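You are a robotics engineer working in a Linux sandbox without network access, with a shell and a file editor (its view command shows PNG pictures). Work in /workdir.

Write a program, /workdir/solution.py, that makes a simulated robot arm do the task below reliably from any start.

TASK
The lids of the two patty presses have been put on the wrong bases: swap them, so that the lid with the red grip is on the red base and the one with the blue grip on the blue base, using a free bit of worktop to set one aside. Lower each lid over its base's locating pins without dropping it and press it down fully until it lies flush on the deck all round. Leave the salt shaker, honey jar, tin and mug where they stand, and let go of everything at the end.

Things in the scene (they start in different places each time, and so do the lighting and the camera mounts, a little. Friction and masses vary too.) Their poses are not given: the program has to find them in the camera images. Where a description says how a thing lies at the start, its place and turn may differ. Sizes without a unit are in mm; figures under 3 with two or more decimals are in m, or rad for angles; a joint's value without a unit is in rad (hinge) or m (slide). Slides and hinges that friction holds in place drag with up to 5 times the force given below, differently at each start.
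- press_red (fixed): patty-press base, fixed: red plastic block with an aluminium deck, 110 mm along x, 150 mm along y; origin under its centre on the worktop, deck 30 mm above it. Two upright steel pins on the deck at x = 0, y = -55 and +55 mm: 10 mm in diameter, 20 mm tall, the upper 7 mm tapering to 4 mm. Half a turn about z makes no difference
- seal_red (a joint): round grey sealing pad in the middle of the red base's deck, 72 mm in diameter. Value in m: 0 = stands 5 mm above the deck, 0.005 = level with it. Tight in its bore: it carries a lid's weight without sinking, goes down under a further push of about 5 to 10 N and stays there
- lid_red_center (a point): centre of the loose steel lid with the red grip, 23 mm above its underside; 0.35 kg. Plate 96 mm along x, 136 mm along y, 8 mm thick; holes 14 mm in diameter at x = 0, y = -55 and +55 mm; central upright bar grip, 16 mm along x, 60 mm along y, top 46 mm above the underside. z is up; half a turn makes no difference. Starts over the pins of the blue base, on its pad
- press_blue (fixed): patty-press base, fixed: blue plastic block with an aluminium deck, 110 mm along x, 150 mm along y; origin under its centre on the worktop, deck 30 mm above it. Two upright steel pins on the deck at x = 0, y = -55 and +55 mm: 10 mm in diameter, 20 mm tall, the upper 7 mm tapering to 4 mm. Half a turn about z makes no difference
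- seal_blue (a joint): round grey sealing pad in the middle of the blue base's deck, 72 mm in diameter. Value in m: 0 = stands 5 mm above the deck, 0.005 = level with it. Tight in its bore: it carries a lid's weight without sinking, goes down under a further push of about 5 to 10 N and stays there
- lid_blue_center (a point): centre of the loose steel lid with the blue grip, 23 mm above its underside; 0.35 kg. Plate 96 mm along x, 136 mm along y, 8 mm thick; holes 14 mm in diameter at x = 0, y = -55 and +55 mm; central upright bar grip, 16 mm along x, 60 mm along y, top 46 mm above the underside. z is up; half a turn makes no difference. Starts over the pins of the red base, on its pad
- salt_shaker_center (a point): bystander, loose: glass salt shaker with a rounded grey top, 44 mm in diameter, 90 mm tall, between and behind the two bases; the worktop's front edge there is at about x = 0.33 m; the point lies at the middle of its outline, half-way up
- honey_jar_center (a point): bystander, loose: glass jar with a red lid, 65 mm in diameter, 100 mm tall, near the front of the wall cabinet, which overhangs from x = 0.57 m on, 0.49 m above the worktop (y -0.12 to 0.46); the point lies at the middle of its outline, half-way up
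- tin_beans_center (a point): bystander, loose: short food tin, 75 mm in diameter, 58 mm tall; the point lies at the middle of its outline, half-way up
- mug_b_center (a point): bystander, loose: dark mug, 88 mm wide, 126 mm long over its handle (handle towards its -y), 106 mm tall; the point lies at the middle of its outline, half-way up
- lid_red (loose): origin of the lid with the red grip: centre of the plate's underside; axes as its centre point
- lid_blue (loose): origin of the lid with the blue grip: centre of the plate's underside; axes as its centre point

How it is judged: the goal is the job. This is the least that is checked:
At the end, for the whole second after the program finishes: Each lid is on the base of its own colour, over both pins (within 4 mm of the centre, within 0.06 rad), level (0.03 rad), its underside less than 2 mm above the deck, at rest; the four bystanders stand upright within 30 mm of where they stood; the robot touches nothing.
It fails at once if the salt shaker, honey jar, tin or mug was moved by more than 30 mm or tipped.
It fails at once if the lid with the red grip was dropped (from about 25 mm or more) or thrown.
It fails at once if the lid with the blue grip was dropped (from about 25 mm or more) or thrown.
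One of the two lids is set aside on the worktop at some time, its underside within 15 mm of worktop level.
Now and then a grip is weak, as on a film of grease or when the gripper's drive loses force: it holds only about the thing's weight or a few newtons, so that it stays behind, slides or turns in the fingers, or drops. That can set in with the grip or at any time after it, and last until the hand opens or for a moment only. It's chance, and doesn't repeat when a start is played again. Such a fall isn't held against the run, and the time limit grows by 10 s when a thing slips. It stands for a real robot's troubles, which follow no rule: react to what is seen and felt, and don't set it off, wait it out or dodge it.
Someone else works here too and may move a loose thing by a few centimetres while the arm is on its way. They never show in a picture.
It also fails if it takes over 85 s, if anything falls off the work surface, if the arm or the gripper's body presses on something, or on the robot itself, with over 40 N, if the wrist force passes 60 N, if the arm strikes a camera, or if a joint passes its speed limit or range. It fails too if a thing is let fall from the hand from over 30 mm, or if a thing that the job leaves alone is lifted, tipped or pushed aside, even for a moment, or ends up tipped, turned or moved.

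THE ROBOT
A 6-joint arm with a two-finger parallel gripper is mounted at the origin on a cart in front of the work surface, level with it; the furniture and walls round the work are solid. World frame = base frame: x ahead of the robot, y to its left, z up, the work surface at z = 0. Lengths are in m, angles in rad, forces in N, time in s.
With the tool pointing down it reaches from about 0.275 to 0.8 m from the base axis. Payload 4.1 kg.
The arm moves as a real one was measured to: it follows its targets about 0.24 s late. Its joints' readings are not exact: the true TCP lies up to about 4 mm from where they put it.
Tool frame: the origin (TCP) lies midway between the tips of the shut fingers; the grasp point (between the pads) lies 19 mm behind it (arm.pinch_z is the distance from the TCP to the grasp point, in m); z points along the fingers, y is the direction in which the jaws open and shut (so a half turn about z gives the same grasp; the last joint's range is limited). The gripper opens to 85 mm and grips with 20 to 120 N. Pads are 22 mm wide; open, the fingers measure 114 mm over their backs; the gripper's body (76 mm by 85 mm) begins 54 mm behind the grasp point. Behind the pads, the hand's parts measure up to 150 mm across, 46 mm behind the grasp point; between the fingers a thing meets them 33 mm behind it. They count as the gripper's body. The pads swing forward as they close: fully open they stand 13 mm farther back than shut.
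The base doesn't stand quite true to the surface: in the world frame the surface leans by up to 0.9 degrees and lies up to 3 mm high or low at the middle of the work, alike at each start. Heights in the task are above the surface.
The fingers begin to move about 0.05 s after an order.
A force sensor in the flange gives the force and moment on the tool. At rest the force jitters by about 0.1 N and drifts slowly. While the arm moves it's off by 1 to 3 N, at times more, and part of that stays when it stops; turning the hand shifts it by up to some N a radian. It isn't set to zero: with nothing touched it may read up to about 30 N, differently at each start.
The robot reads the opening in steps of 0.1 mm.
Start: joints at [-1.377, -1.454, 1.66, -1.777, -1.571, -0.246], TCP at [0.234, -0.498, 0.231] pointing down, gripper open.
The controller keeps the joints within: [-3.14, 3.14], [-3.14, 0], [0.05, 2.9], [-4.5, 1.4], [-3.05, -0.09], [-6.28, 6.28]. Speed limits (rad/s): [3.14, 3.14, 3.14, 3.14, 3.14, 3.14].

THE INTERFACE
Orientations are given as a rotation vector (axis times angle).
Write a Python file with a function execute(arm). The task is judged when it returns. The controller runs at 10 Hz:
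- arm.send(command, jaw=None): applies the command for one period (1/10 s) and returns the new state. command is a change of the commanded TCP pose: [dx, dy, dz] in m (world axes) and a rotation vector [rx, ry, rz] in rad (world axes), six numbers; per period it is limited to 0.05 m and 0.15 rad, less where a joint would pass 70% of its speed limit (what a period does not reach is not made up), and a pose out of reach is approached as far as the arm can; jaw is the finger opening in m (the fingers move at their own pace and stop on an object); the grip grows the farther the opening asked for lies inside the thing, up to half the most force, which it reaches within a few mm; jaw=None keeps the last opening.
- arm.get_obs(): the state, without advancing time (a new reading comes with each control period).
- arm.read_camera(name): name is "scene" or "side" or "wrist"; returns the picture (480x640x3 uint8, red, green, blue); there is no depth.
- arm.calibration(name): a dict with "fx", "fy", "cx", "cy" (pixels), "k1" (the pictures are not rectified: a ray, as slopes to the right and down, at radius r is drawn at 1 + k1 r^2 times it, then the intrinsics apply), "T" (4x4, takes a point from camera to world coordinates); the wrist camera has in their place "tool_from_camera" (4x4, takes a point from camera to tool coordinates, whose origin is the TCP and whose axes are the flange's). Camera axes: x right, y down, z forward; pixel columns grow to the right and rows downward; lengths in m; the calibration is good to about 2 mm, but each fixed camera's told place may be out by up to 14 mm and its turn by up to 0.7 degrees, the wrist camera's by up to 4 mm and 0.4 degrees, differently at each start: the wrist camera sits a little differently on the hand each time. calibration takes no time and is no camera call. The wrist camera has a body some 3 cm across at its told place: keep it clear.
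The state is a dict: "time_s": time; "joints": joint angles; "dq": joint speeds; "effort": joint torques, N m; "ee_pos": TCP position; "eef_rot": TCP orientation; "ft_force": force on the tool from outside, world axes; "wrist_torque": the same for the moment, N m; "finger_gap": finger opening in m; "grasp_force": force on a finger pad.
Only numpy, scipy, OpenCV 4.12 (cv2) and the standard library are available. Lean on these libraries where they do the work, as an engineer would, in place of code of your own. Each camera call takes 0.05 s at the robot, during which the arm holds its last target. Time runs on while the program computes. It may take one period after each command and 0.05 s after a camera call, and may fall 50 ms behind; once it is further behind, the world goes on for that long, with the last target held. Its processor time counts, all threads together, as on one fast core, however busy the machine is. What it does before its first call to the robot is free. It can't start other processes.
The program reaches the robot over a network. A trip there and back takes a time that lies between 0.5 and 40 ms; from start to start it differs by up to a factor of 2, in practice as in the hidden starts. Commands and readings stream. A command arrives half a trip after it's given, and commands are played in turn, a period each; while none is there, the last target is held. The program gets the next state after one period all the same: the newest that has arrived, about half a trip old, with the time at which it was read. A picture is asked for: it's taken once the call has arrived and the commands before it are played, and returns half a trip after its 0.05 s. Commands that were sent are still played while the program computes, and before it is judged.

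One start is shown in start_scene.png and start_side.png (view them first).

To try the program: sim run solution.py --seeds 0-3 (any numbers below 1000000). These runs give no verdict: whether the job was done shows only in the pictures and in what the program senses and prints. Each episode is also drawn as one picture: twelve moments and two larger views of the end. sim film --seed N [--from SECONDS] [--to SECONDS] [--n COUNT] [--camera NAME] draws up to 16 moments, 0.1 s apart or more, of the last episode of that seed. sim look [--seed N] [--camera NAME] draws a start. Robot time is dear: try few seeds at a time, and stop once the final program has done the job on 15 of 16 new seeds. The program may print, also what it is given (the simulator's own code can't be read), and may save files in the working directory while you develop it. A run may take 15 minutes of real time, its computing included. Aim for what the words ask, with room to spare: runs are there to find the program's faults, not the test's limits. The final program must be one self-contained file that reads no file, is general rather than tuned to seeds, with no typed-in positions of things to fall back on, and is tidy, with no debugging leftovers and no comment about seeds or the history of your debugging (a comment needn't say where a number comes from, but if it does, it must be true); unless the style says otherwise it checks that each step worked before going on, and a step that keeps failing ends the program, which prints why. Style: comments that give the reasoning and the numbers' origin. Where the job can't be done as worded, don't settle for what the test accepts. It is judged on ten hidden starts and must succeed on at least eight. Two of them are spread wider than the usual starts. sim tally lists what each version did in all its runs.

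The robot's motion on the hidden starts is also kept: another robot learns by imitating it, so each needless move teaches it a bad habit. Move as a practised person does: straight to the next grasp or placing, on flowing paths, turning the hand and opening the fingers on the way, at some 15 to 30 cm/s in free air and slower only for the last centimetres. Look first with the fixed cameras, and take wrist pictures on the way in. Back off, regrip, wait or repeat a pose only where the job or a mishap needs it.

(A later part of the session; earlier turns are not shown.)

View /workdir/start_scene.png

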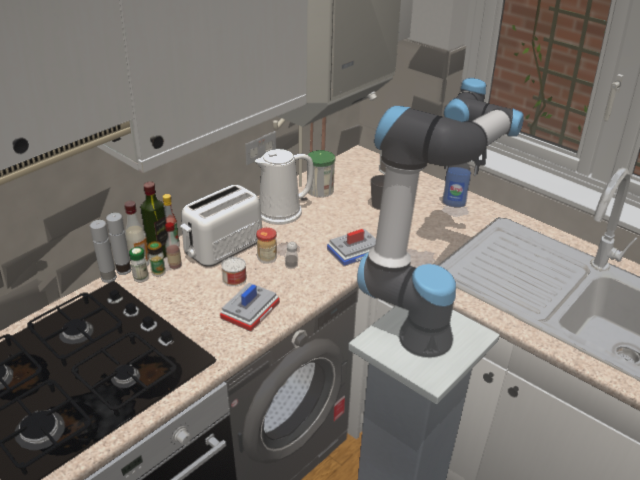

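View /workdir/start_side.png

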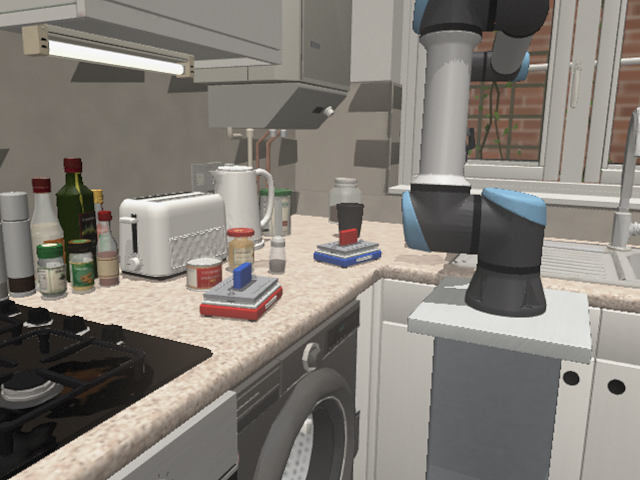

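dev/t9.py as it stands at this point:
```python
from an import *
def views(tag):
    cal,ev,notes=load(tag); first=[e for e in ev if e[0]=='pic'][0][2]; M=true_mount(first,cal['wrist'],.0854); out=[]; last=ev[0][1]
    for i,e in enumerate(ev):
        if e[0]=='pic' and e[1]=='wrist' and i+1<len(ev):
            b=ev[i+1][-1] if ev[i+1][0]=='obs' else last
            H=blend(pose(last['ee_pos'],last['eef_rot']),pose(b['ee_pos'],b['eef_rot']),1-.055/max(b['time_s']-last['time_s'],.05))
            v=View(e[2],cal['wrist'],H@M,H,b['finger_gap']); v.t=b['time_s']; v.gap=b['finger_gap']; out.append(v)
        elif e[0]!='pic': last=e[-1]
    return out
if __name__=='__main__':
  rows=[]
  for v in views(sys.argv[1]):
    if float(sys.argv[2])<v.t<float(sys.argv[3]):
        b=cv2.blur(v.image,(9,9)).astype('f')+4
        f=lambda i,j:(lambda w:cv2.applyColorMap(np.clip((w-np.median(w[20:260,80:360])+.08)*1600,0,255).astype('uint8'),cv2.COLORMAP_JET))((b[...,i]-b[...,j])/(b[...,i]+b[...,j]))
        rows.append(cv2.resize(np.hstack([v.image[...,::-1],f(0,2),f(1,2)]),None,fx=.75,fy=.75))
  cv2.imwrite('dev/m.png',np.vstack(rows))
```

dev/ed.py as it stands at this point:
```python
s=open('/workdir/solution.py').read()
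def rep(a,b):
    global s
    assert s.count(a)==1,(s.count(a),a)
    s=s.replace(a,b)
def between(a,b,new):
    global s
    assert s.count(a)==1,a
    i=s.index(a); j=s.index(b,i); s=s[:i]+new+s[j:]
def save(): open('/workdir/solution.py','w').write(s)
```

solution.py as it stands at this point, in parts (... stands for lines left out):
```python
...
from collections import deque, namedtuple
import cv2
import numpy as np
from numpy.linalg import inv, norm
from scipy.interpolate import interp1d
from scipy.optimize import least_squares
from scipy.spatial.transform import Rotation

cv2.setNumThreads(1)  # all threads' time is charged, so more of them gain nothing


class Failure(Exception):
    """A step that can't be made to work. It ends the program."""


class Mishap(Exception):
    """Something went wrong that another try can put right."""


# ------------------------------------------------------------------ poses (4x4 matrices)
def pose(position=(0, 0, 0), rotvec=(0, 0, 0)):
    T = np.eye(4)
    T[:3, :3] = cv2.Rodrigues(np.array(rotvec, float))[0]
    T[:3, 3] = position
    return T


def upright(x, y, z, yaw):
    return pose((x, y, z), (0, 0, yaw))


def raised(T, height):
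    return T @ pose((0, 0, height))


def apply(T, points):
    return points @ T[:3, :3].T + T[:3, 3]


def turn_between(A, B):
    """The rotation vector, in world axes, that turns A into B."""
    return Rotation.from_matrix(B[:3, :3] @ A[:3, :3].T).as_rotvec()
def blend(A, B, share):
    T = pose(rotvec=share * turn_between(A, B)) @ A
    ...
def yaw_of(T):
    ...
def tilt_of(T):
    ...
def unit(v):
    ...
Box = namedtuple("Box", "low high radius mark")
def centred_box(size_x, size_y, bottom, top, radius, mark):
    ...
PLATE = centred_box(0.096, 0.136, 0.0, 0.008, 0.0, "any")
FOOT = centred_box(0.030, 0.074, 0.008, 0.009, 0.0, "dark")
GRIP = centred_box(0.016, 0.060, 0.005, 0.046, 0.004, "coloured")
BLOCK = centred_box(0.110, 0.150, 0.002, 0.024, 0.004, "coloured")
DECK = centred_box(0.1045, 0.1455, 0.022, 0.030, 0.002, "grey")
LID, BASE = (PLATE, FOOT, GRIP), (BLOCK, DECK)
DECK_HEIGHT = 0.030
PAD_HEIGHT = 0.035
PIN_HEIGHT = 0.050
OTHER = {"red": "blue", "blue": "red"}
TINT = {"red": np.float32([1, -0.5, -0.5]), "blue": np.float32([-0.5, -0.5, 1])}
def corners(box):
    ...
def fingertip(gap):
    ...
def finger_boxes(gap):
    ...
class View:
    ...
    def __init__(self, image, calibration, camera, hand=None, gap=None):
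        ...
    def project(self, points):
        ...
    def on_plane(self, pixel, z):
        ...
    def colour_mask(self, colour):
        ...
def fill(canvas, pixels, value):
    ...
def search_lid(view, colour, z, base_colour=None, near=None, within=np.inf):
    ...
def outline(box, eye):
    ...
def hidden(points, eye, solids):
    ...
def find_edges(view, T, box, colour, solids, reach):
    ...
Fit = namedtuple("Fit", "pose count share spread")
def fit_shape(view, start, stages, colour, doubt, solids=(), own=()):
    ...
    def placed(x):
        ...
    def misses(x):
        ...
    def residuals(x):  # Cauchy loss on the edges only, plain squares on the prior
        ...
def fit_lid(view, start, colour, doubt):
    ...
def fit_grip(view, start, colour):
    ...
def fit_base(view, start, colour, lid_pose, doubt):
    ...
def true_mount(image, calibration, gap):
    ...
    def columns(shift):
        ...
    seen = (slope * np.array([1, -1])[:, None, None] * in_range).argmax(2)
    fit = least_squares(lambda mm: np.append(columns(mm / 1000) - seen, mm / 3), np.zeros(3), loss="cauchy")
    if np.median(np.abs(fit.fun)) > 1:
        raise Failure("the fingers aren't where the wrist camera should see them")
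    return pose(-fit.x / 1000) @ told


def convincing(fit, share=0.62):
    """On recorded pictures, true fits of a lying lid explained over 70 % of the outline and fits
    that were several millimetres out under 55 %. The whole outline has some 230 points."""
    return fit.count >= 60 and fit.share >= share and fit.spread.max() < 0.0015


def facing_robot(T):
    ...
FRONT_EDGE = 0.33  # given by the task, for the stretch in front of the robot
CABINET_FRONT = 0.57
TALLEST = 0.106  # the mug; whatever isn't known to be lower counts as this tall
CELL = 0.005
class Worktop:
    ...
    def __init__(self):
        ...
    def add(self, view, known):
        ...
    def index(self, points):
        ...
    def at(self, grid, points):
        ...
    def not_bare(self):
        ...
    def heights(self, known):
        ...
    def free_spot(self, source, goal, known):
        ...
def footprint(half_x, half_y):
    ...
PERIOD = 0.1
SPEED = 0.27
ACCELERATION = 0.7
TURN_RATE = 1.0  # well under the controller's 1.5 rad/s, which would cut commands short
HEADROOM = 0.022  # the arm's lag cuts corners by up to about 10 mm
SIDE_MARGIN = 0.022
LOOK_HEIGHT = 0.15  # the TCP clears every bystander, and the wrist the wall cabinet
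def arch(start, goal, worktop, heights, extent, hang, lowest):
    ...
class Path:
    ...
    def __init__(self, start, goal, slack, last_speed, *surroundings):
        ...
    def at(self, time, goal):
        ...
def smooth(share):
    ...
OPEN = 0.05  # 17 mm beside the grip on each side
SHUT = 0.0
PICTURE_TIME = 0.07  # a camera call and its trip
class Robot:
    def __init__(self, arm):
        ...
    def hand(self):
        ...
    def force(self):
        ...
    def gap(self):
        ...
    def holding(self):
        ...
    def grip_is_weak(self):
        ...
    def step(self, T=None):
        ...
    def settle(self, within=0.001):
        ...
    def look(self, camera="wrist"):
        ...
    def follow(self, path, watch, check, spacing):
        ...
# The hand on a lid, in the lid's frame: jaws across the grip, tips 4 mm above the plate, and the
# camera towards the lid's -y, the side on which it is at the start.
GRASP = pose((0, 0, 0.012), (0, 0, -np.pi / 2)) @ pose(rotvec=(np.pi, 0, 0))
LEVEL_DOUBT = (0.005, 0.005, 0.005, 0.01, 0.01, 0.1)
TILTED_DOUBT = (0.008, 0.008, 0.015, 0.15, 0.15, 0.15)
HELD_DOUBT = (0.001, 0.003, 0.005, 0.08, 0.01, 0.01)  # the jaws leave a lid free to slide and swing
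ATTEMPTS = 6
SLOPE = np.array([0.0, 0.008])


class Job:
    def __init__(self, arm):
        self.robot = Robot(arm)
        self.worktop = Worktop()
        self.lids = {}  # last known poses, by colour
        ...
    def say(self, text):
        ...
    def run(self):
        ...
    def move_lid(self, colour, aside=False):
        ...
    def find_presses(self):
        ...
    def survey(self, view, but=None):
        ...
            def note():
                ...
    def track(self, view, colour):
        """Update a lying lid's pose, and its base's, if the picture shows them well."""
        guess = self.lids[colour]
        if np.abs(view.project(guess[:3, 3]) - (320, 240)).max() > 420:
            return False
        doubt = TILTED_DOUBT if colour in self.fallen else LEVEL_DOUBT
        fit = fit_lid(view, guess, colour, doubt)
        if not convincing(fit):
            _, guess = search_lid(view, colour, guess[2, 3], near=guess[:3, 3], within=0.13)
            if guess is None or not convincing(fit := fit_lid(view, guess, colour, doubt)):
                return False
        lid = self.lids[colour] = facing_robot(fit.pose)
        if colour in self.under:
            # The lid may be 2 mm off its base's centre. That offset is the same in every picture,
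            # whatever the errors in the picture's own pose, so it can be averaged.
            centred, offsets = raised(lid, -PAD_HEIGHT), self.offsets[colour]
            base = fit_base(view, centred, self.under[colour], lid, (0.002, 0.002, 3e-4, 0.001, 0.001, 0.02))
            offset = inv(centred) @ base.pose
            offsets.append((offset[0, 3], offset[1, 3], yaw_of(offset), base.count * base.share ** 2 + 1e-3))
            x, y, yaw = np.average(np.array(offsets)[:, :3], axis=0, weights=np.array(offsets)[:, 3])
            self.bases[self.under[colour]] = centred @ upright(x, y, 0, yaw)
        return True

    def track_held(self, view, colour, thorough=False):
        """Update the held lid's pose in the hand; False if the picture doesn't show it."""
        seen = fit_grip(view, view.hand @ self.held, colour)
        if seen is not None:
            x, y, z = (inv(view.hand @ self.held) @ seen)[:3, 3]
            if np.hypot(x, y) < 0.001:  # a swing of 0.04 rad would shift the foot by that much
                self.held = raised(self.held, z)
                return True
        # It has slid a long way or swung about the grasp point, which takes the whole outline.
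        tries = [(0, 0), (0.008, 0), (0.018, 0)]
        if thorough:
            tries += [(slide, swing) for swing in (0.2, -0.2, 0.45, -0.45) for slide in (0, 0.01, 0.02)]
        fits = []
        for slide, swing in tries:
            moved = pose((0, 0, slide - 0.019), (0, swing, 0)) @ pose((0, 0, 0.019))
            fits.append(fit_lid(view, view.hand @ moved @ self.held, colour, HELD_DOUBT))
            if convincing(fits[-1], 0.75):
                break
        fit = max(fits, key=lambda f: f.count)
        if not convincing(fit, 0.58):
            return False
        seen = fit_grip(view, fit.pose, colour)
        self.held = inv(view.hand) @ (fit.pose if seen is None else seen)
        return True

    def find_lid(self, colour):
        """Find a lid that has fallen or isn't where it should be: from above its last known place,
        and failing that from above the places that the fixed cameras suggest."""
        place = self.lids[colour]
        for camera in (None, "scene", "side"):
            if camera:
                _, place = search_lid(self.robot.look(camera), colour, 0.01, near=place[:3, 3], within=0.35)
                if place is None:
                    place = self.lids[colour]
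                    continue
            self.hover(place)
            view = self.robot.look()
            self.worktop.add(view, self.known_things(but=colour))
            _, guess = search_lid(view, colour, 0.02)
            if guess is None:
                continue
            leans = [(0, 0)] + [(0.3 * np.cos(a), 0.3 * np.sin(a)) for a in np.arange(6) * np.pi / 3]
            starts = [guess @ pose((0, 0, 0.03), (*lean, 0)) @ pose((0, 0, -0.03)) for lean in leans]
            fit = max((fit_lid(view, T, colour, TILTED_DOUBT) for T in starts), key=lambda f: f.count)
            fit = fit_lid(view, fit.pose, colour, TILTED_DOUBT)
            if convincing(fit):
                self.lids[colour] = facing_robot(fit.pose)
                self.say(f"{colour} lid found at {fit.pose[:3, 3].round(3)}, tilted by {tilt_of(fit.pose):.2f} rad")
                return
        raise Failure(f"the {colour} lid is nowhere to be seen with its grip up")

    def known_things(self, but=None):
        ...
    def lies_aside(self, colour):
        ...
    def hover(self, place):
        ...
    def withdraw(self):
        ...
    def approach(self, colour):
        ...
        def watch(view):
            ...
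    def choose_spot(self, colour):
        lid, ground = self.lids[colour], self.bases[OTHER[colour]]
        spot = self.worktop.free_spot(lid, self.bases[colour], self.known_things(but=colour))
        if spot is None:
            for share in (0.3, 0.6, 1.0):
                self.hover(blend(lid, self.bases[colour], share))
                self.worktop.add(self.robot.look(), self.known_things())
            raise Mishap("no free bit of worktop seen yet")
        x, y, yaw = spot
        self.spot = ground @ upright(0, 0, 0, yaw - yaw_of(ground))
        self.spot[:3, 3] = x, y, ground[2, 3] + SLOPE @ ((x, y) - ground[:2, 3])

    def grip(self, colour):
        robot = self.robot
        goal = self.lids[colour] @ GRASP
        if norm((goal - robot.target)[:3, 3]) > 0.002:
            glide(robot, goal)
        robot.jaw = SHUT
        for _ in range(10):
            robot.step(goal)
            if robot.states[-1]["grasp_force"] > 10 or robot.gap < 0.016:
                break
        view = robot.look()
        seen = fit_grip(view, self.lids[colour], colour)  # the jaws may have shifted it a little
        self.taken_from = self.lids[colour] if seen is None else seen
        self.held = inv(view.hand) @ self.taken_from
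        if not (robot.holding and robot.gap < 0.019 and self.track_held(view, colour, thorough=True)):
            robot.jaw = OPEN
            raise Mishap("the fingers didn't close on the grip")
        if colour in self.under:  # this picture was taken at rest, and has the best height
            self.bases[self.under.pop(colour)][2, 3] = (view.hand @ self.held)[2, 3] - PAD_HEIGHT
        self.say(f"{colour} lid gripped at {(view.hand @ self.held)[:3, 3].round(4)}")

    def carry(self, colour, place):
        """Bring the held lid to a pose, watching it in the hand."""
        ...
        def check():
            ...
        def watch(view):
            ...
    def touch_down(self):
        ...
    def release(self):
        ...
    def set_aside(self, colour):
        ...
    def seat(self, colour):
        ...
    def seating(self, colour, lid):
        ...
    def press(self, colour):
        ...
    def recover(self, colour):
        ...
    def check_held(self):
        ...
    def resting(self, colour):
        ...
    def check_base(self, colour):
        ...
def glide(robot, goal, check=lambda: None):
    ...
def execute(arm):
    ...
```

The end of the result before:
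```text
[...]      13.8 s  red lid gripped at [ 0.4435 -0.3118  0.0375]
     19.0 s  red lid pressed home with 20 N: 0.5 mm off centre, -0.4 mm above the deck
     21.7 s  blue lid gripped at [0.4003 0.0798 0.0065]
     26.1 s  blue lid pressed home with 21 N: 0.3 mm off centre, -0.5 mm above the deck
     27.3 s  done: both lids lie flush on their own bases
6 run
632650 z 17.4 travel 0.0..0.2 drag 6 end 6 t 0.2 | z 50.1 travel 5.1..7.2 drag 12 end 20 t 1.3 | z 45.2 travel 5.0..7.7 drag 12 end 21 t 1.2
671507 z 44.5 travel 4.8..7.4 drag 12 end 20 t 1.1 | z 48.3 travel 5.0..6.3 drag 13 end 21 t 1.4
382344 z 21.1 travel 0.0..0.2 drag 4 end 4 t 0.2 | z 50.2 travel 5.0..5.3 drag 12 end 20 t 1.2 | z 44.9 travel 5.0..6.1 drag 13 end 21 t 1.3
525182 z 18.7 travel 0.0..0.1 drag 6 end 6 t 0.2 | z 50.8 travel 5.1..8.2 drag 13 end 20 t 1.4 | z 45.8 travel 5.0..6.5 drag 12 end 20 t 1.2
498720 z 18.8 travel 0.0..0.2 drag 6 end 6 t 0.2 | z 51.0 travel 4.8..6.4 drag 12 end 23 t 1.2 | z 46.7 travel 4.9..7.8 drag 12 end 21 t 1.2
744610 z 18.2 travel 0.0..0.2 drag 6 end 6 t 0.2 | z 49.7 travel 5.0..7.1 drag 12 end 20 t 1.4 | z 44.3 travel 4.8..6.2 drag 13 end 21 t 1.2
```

```bash
cd /workdir; python3 dev/an.py t 744610 2.9 4.2|cut -c1-120; python3 dev/an.py t 744610 10.8 11.9|cut -c1-120; python3 dev/an.py t 671507 8 9.1|cut -c1-120; cat > dev/t15.py <<'E'
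from t9 import *
out=[]
for tag,c,ts in (('744610','blue',(3.55,3.8,4.1)),('744610','red',(11.3,11.5,11.8)),('671507','blue',(8.5,8.75,9.0))):
    V=views(tag); notes=load(tag)[2]
    for t in ts:
        v=min(V,key=lambda v:abs(v.t-t)); T=[n for n in notes if n[0]=='track' and n[2]==c and n[3] and n[1]>t+1][0][4]
        f=fit_lid(v,T,c,LEVEL_DOUBT); s,G=search_lid(v,c,.035,near=T[:3,3],within=.13); g=fit_lid(v,G,c,LEVEL_DOUBT) if G is not None else f
        print(v.t,f.count,round(f.share,2),f.spread*1e3,'|',round(s,2),g.count,round(g.share,2))
        im=v.image[...,::-1].copy()
        for b in LID:
            p,px,nn,_=find_edges(v,f.pose,b,c,[(f.pose,GRIP)] if b is not GRIP else [],3); e=((px-v.project(apply(f.pose,p)))*nn).sum(1)
            for q,ee in zip(px,e): cv2.circle(im,tuple(q.round().astype(int)),1,(0,200,0) if abs(ee)<1 else (0,0,255),-1)
        out.append(im)
cv2.imwrite('dev/m.png',np.vstack([np.hstack(out[i:i+3]) for i in (0,3,6)]))
E
python3 dev/t15.py; python3 dev/an.py m 671507 744610 382344 525182
```

View /workdir/dev/m.png

View /workdir/dev/w.png

```text
2.98 [390.6  12.7 174.9] [374.9 -44.  181.2] v245 F[ 0.7 -1.1  0.8] gap 50.0 0
2.98       track red False [ 447.4 -306.7   30.6    0.4   -0.8  -11.4] [[-0.5  2.   0.   5.6]]
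3.08 [397.9  36.4 172.3] [381.  -23.9 179. ] v211 F[ 0.5 -1.9  0.7] gap 50.0 0
3.17 [407.8  68.8 168.7] [388.1  -1.2 176.5] v240 F[ 0.3 -2.7  0.2] gap 50.0 0
3.25       track blue False [459.8 238.3  35.    0.    0.  -30. ] 
3.35 [417.9 101.7 165.1] [401.2  41.1 172. ] v254 F[ 0.3 -0.9  1. ] gap 50.0 0
3.35       track red False [ 447.4 -306.7   30.6    0.4   -0.8  -11.4] [[-0.5  2.   0.   5.6]]
3.45 [425.5 126.4 162.4] [407.7  62.6 169.6] v226 F[ 0.2 -1.2  1.2] gap 50.0 0
3.55 [433.1 151.3 159.6] [415.2  86.6 167.1] v253 F[-0.5 -0.5 -0. ] gap 50.0 0
3.65 [443.4 184.9 152.3] [422.8 111.3 164.4] v260 F[-1.  -0.4  0.5] gap 50.0 0
3.73       track blue False [459.8 238.3  35.    0.    0.  -30. ] 
3.88 [453.  216.1 136.7] [438.7 164.5 156.2] v250 F[-0.1 -0.5 -0.1] gap 50.0 0
3.88       track red False [ 447.4 -306.7   30.6    0.4   -0.8  -11.4] [[-0.5  2.   0.   5.6]]
3.98 [459.2 236.3 112.7] [444.1 182.3 150.9] v193 F[ 0.6 -1.7  2.1] gap 50.0 0
4.06       track blue False [459.8 238.3  35.    0.    0.  -30. ] 
4.16 [459.2 236.3 141.8] [454.5 216.9 128.7] v231 F[ 0.7 -0.7 -1.2] gap 50.0 0
10.84 [ 429.  -162.2  140. ] [421.3 -83.8 139.8] v262 F[ 0.8 -0.   1.9] gap 50.0 0
10.93       track red False [ 447.4 -306.7   30.6    0.4   -0.8  -11.4] [[-0.5  2.   0.   5.6]]
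11.03 [ 433.3 -198.4  140. ] [ 427.2 -133.5  140.2] v273 F[-0.2  0.4 -0.3] gap 50.0 0
11.12 [ 437.6 -234.6  139.2] [ 429.8 -156.6  140.2] v233 F[-0.8  1.1  0.1] gap 50.0 0
11.21       track red False [ 447.4 -306.7   30.6    0.4   -0.8  -11.4] [[-0.5  2.   0.   5.6]]
11.31 [ 441.9 -270.   132.2] [ 435.8 -205.7  139.9] v270 F[ 1.1 -0.7  1.4] gap 50.0 0
11.41 [ 445.4 -299.   116. ] [ 438.4 -228.8  138.2] v233 F[0.8 0.3 0.3] gap 50.0 0
11.48       track red False [ 447.4 -306.7   30.6    0.4   -0.8  -11.4] [[-0.5  2.   0.   5.6]]
11.64 [ 446.4 -307.1   94.2] [ 444.2 -281.5  122.8] v237 F[ 0.5 -1.1  1.3] gap 50.0 0
11.74 [ 446.8 -307.    71.5] [ 445.4 -293.   114.3] v143 F[ 0.4 -1.1  2.1] gap 50.0 0
11.82       track red False [ 447.4 -306.7   30.6    0.4   -0.8  -11.4] [[-0.5  2.   0.   5.6]]
8.03 [501.6 -32.1 140. ] [ 518.2 -105.8  131.4] v247 F[-1.  -1.1  0.6] gap 50.0 0
8.10       track blue False [455.4 189.2  35.    0.    0.  -30. ] 
8.20 [494.1   3.6 140. ] [508.9 -60.3 138. ] v268 F[-0.9  0.3 -0.1] gap 50.0 0
8.30 [488.6  30.  140. ] [504.  -37.1 139.2] v237 F[-0.8 -0.5  0.2] gap 50.0 0
8.40 [481.2  65.7 140. ] [498.7 -10.9 139.7] v267 F[-0.6 -0.2  0.3] gap 50.0 0
8.47       track blue False [455.4 189.2  35.    0.    0.  -30. ] 
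8.57 [473.7 101.4 140. ] [488.8  36.7 140. ] v278 F[-1.1 -0.4 -0.2] gap 50.0 0
8.68 [466.3 136.9 137.2] [483.8  60.3 140. ] v241 F[-1.2 -0.9  0.5] gap 50.0 0
8.76       track blue False [455.4 189.2  35.    0.    0.  -30. ] 
8.86 [459.4 170.1 127.8] [473.6 109.2 138.5] v273 F[-0.4 -0.2  1.6] gap 50.0 0
8.96 [455.6 188.1 112.3] [469.  131.5 135.6] v229 F[-2.2 -0.6  0.8] gap 50.0 0
9.03       track blue False [455.4 189.2  35.    0.    0.  -30. ] 
3.725 65 0.49 [0.2 0.8 1. ] | 0.54 67 0.47
3.725 68 0.52 [0.2 0.8 1. ] | 0.54 67 0.47
4.0583 96 0.54 [0.1 0.4 0.9] | 0.84 101 0.56
11.2083 0 0.0 [5. 5. 5.] | 0.0 0 0.0
11.4833 65 0.42 [0.2 0.4 0.8] | 0.67 66 0.44
11.8167 115 0.53 [0.1 0.2 0.4] | 0.78 110 0.51
8.475 0 0.0 [5. 5. 5.] | 0.0 0 0.0
8.7583 62 0.57 [0.3 0.4 0.9] | 0.28 0 0.0
9.0333 95 0.45 [0.2 0.3 0.6] | 0.57 104 0.5
```

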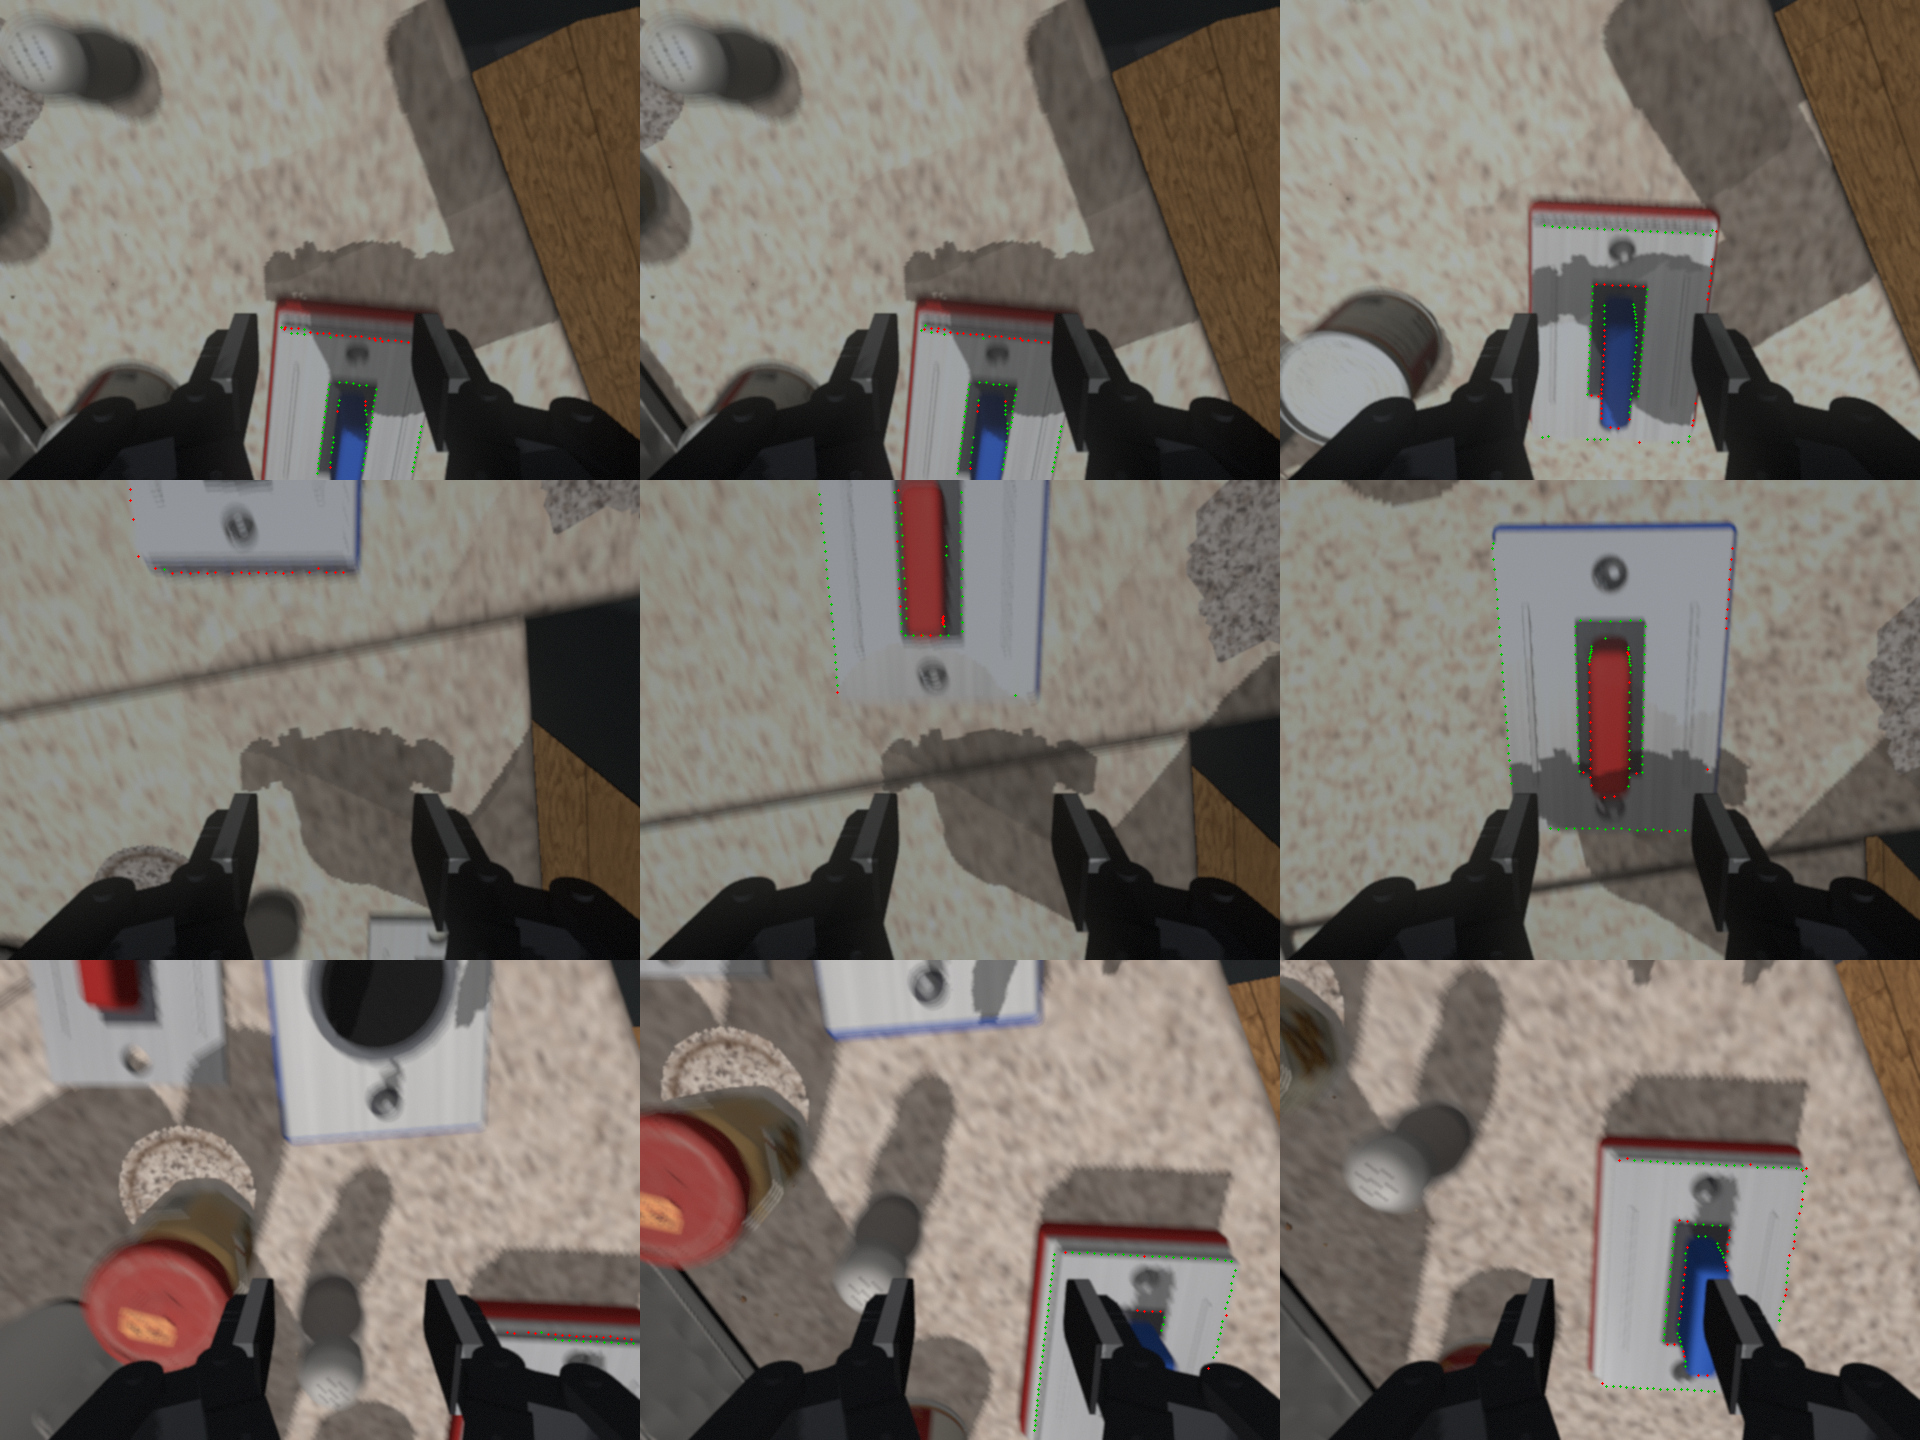

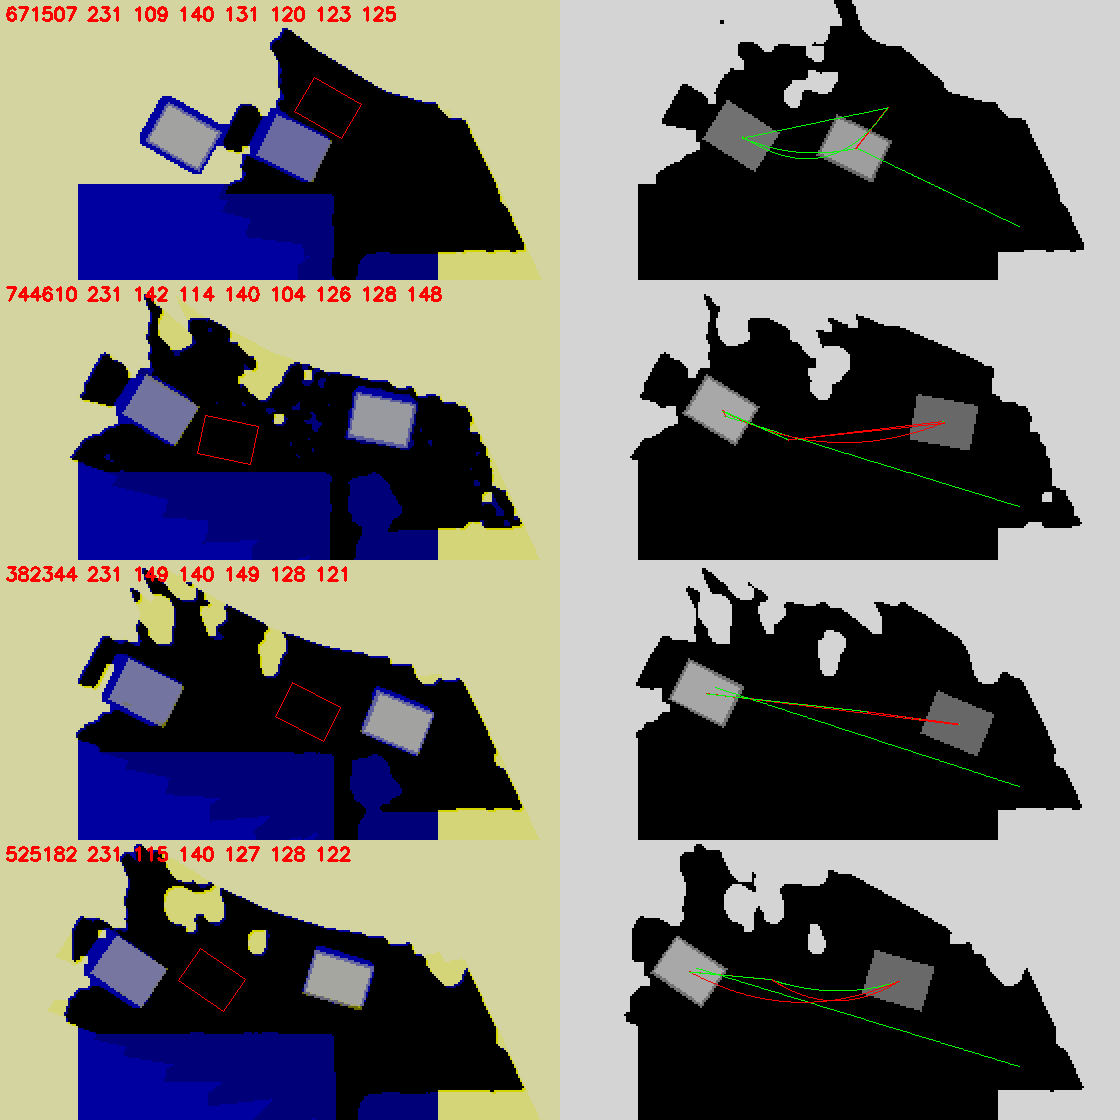

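```bash
cd /workdir; cat > dev/e7.py <<'E'
from ed import *
between("        fit = fit_lid(view, guess, colour, doubt)\n        if not convincing(fit):","    def track_held(",'''        fit = fit_lid(view, guess, colour, doubt)
        if not convincing(fit, 0.7):
            _, found = search_lid(view, colour, guess[2, 3], near=guess[:3, 3], within=0.13)
            if found is not None:
                fit = max(fit, fit_lid(view, found, colour, doubt), key=lambda f: f.count)
        # A picture blurred by speed still serves to steer by; the last ones are taken slowly.
        if not convincing(fit, 0.42):
            return False
        lid = facing_robot(fit.pose)
        if colour not in self.fallen:
            lid = self.level(*lid[:3, 3], yaw_of(lid))
            seen = fit_grip(view, lid, colour)
            lid = lid if seen is None else seen
        self.lids[colour] = lid
        if colour in self.under:
            # The lid may be 2 mm off its base's centre. That offset is the same in every picture,
            # whatever the errors in the picture's own pose, so it can be averaged.
            centred, offsets = raised(lid, -PAD_HEIGHT), self.offsets[colour]
            base = fit_base(view, centred, self.under[colour], lid, (0.002, 0.002, 3e-4, 0.001, 0.001, 0.02))
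            offset = inv(centred) @ base.pose
            offsets.append((*np.clip(offset[:2, 3], -0.002, 0.002), yaw_of(offset),
                            base.count * (base.share * fit.share) ** 2 + 1e-3))
            x, y, yaw = np.average(np.array(offsets)[:, :3], axis=0, weights=np.array(offsets)[:, 3])
            self.bases[self.under[colour]] = centred @ upright(x, y, 0, yaw)
        return True

''')
s_=None
rep("self.level(*lid[:3, 3], yaw_of(lid))","level(*lid[:3, 3], yaw_of(lid))")
between("def upright(","def raised(",'''def upright(x, y, z, yaw):
    return pose((x, y, z), (0, 0, yaw))


def level(x, y, z, yaw):
    """The pose of a thing that lies flat on the worktop, or parallel to it."""
    return pose((x, y, z), (SLOPE[1], -SLOPE[0], 0)) @ upright(0, 0, 0, yaw)


''')
rep("SLOPE = np.array([0.0, 0.008])\n","")
rep("gain nothing\n","gain nothing\n\n# The worktop's lean in the robot's frame, dz/dx and dz/dy. It is the same at each start, and was\n# fitted to the heights at which lids were gripped.\nSLOPE = np.array([0.0, 0.0098])\n")
rep('''        self.spot = ground @ upright(0, 0, 0, yaw - yaw_of(ground))
        self.spot[:3, 3] = x, y, ground[2, 3] + SLOPE @ ((x, y) - ground[:2, 3])
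''','''        self.spot = level(x, y, ground[2, 3] + SLOPE @ ((x, y) - ground[:2, 3]), yaw)
''')
rep('''        if colour in self.under:  # this picture was taken at rest, and has the best height
            self.bases[self.under.pop(colour)][2, 3] = (view.hand @ self.held)[2, 3] - PAD_HEIGHT
''','''        if colour in self.under:
            # This picture, taken at rest, is the best in height and along the grip, in which
            # directions the jaws haven't moved the lid.
            _, y, z = (inv(self.lids[colour]) @ self.taken_from)[:3, 3]
            base = self.under.pop(colour)
            self.bases[base] = self.bases[base] @ pose((0, y, z))
''')
between("def convincing(","    return fit.count",'''def convincing(fit, share):
    """Whether the fit explains that share of a lid's outline, which has some 200 points in all.
    In sharp pictures a true fit explains 65 to 90 %; blur and glare take it down to about 45 %."""
''')
rep("            if convincing(fit):","            if convincing(fit, 0.55):")
save()
E
python3 dev/e7.py
cat > dev/t16.py <<'E'
from t9 import *
import glob
A=[];T=[]
for f in glob.glob('dev/r_*.pkl'):
    tag=f[6:12]; notes=load(tag)[2]; seen=[]; prev=None
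    for n in notes:
        if n[0]=='held' and prev is not None and prev[0]=='track' and n[3]:
            L=n[5]@inv(GRASP)@n[4]; z=L[2,3]-(.035 if L[2,3]>.02 else 0)
            if -.002<z<.012: A.append((L[0,3],L[1,3],z,int(tag)))
        if n[0] in('held','track'): prev=n
A=np.array(A); tags=np.unique(A[:,3]); X=np.c_[A[:,:2],A[:,3:]==tags]; c=np.linalg.lstsq(X,A[:,2],rcond=None)[0]; print(len(A),c[:2]*1e3,np.std(X@c-A[:,2])*1e3,np.abs(X@c-A[:,2]).max()*1e3)
import pickle; d=pickle.load(open('dev/p_531233.pkl','rb')); a,b=[View(d[n][0],d[n][1],d[n][1]['T']) for n in('scene','side')]
for pa,pb in (((372,96),(328,110)),((333,97),(293,78)),((396,79),(351,88)),((142,162),(283,62)),((461,168),(462,150))):
    r=least_squares(lambda x:np.r_[a.project(x)-pa,b.project(x)-pb],[.6,-.3,.5]); print(r.x*100,r.fun)
E
python3 dev/t16.py
```

```text
51 [-4.4  9.4] 0.6658668678609503 3.6958188011557493
[ 58.7 -54.8  36.9] [-7.4 -4.1  7.2  3.5]
[ 58.7 -31.6  45. ] [-11.5  -5.5  10.5   4.6]
[ 51.9 -58.8  43.7] [-8.1 -4.8  8.1  4. ]
[41.3 29.5 45.8] [ 75.3  24.5 -49.5 -17.3]
[ 15.9 -46.3  25.6] [-1.6 -1.3  1.6  1. ]
```

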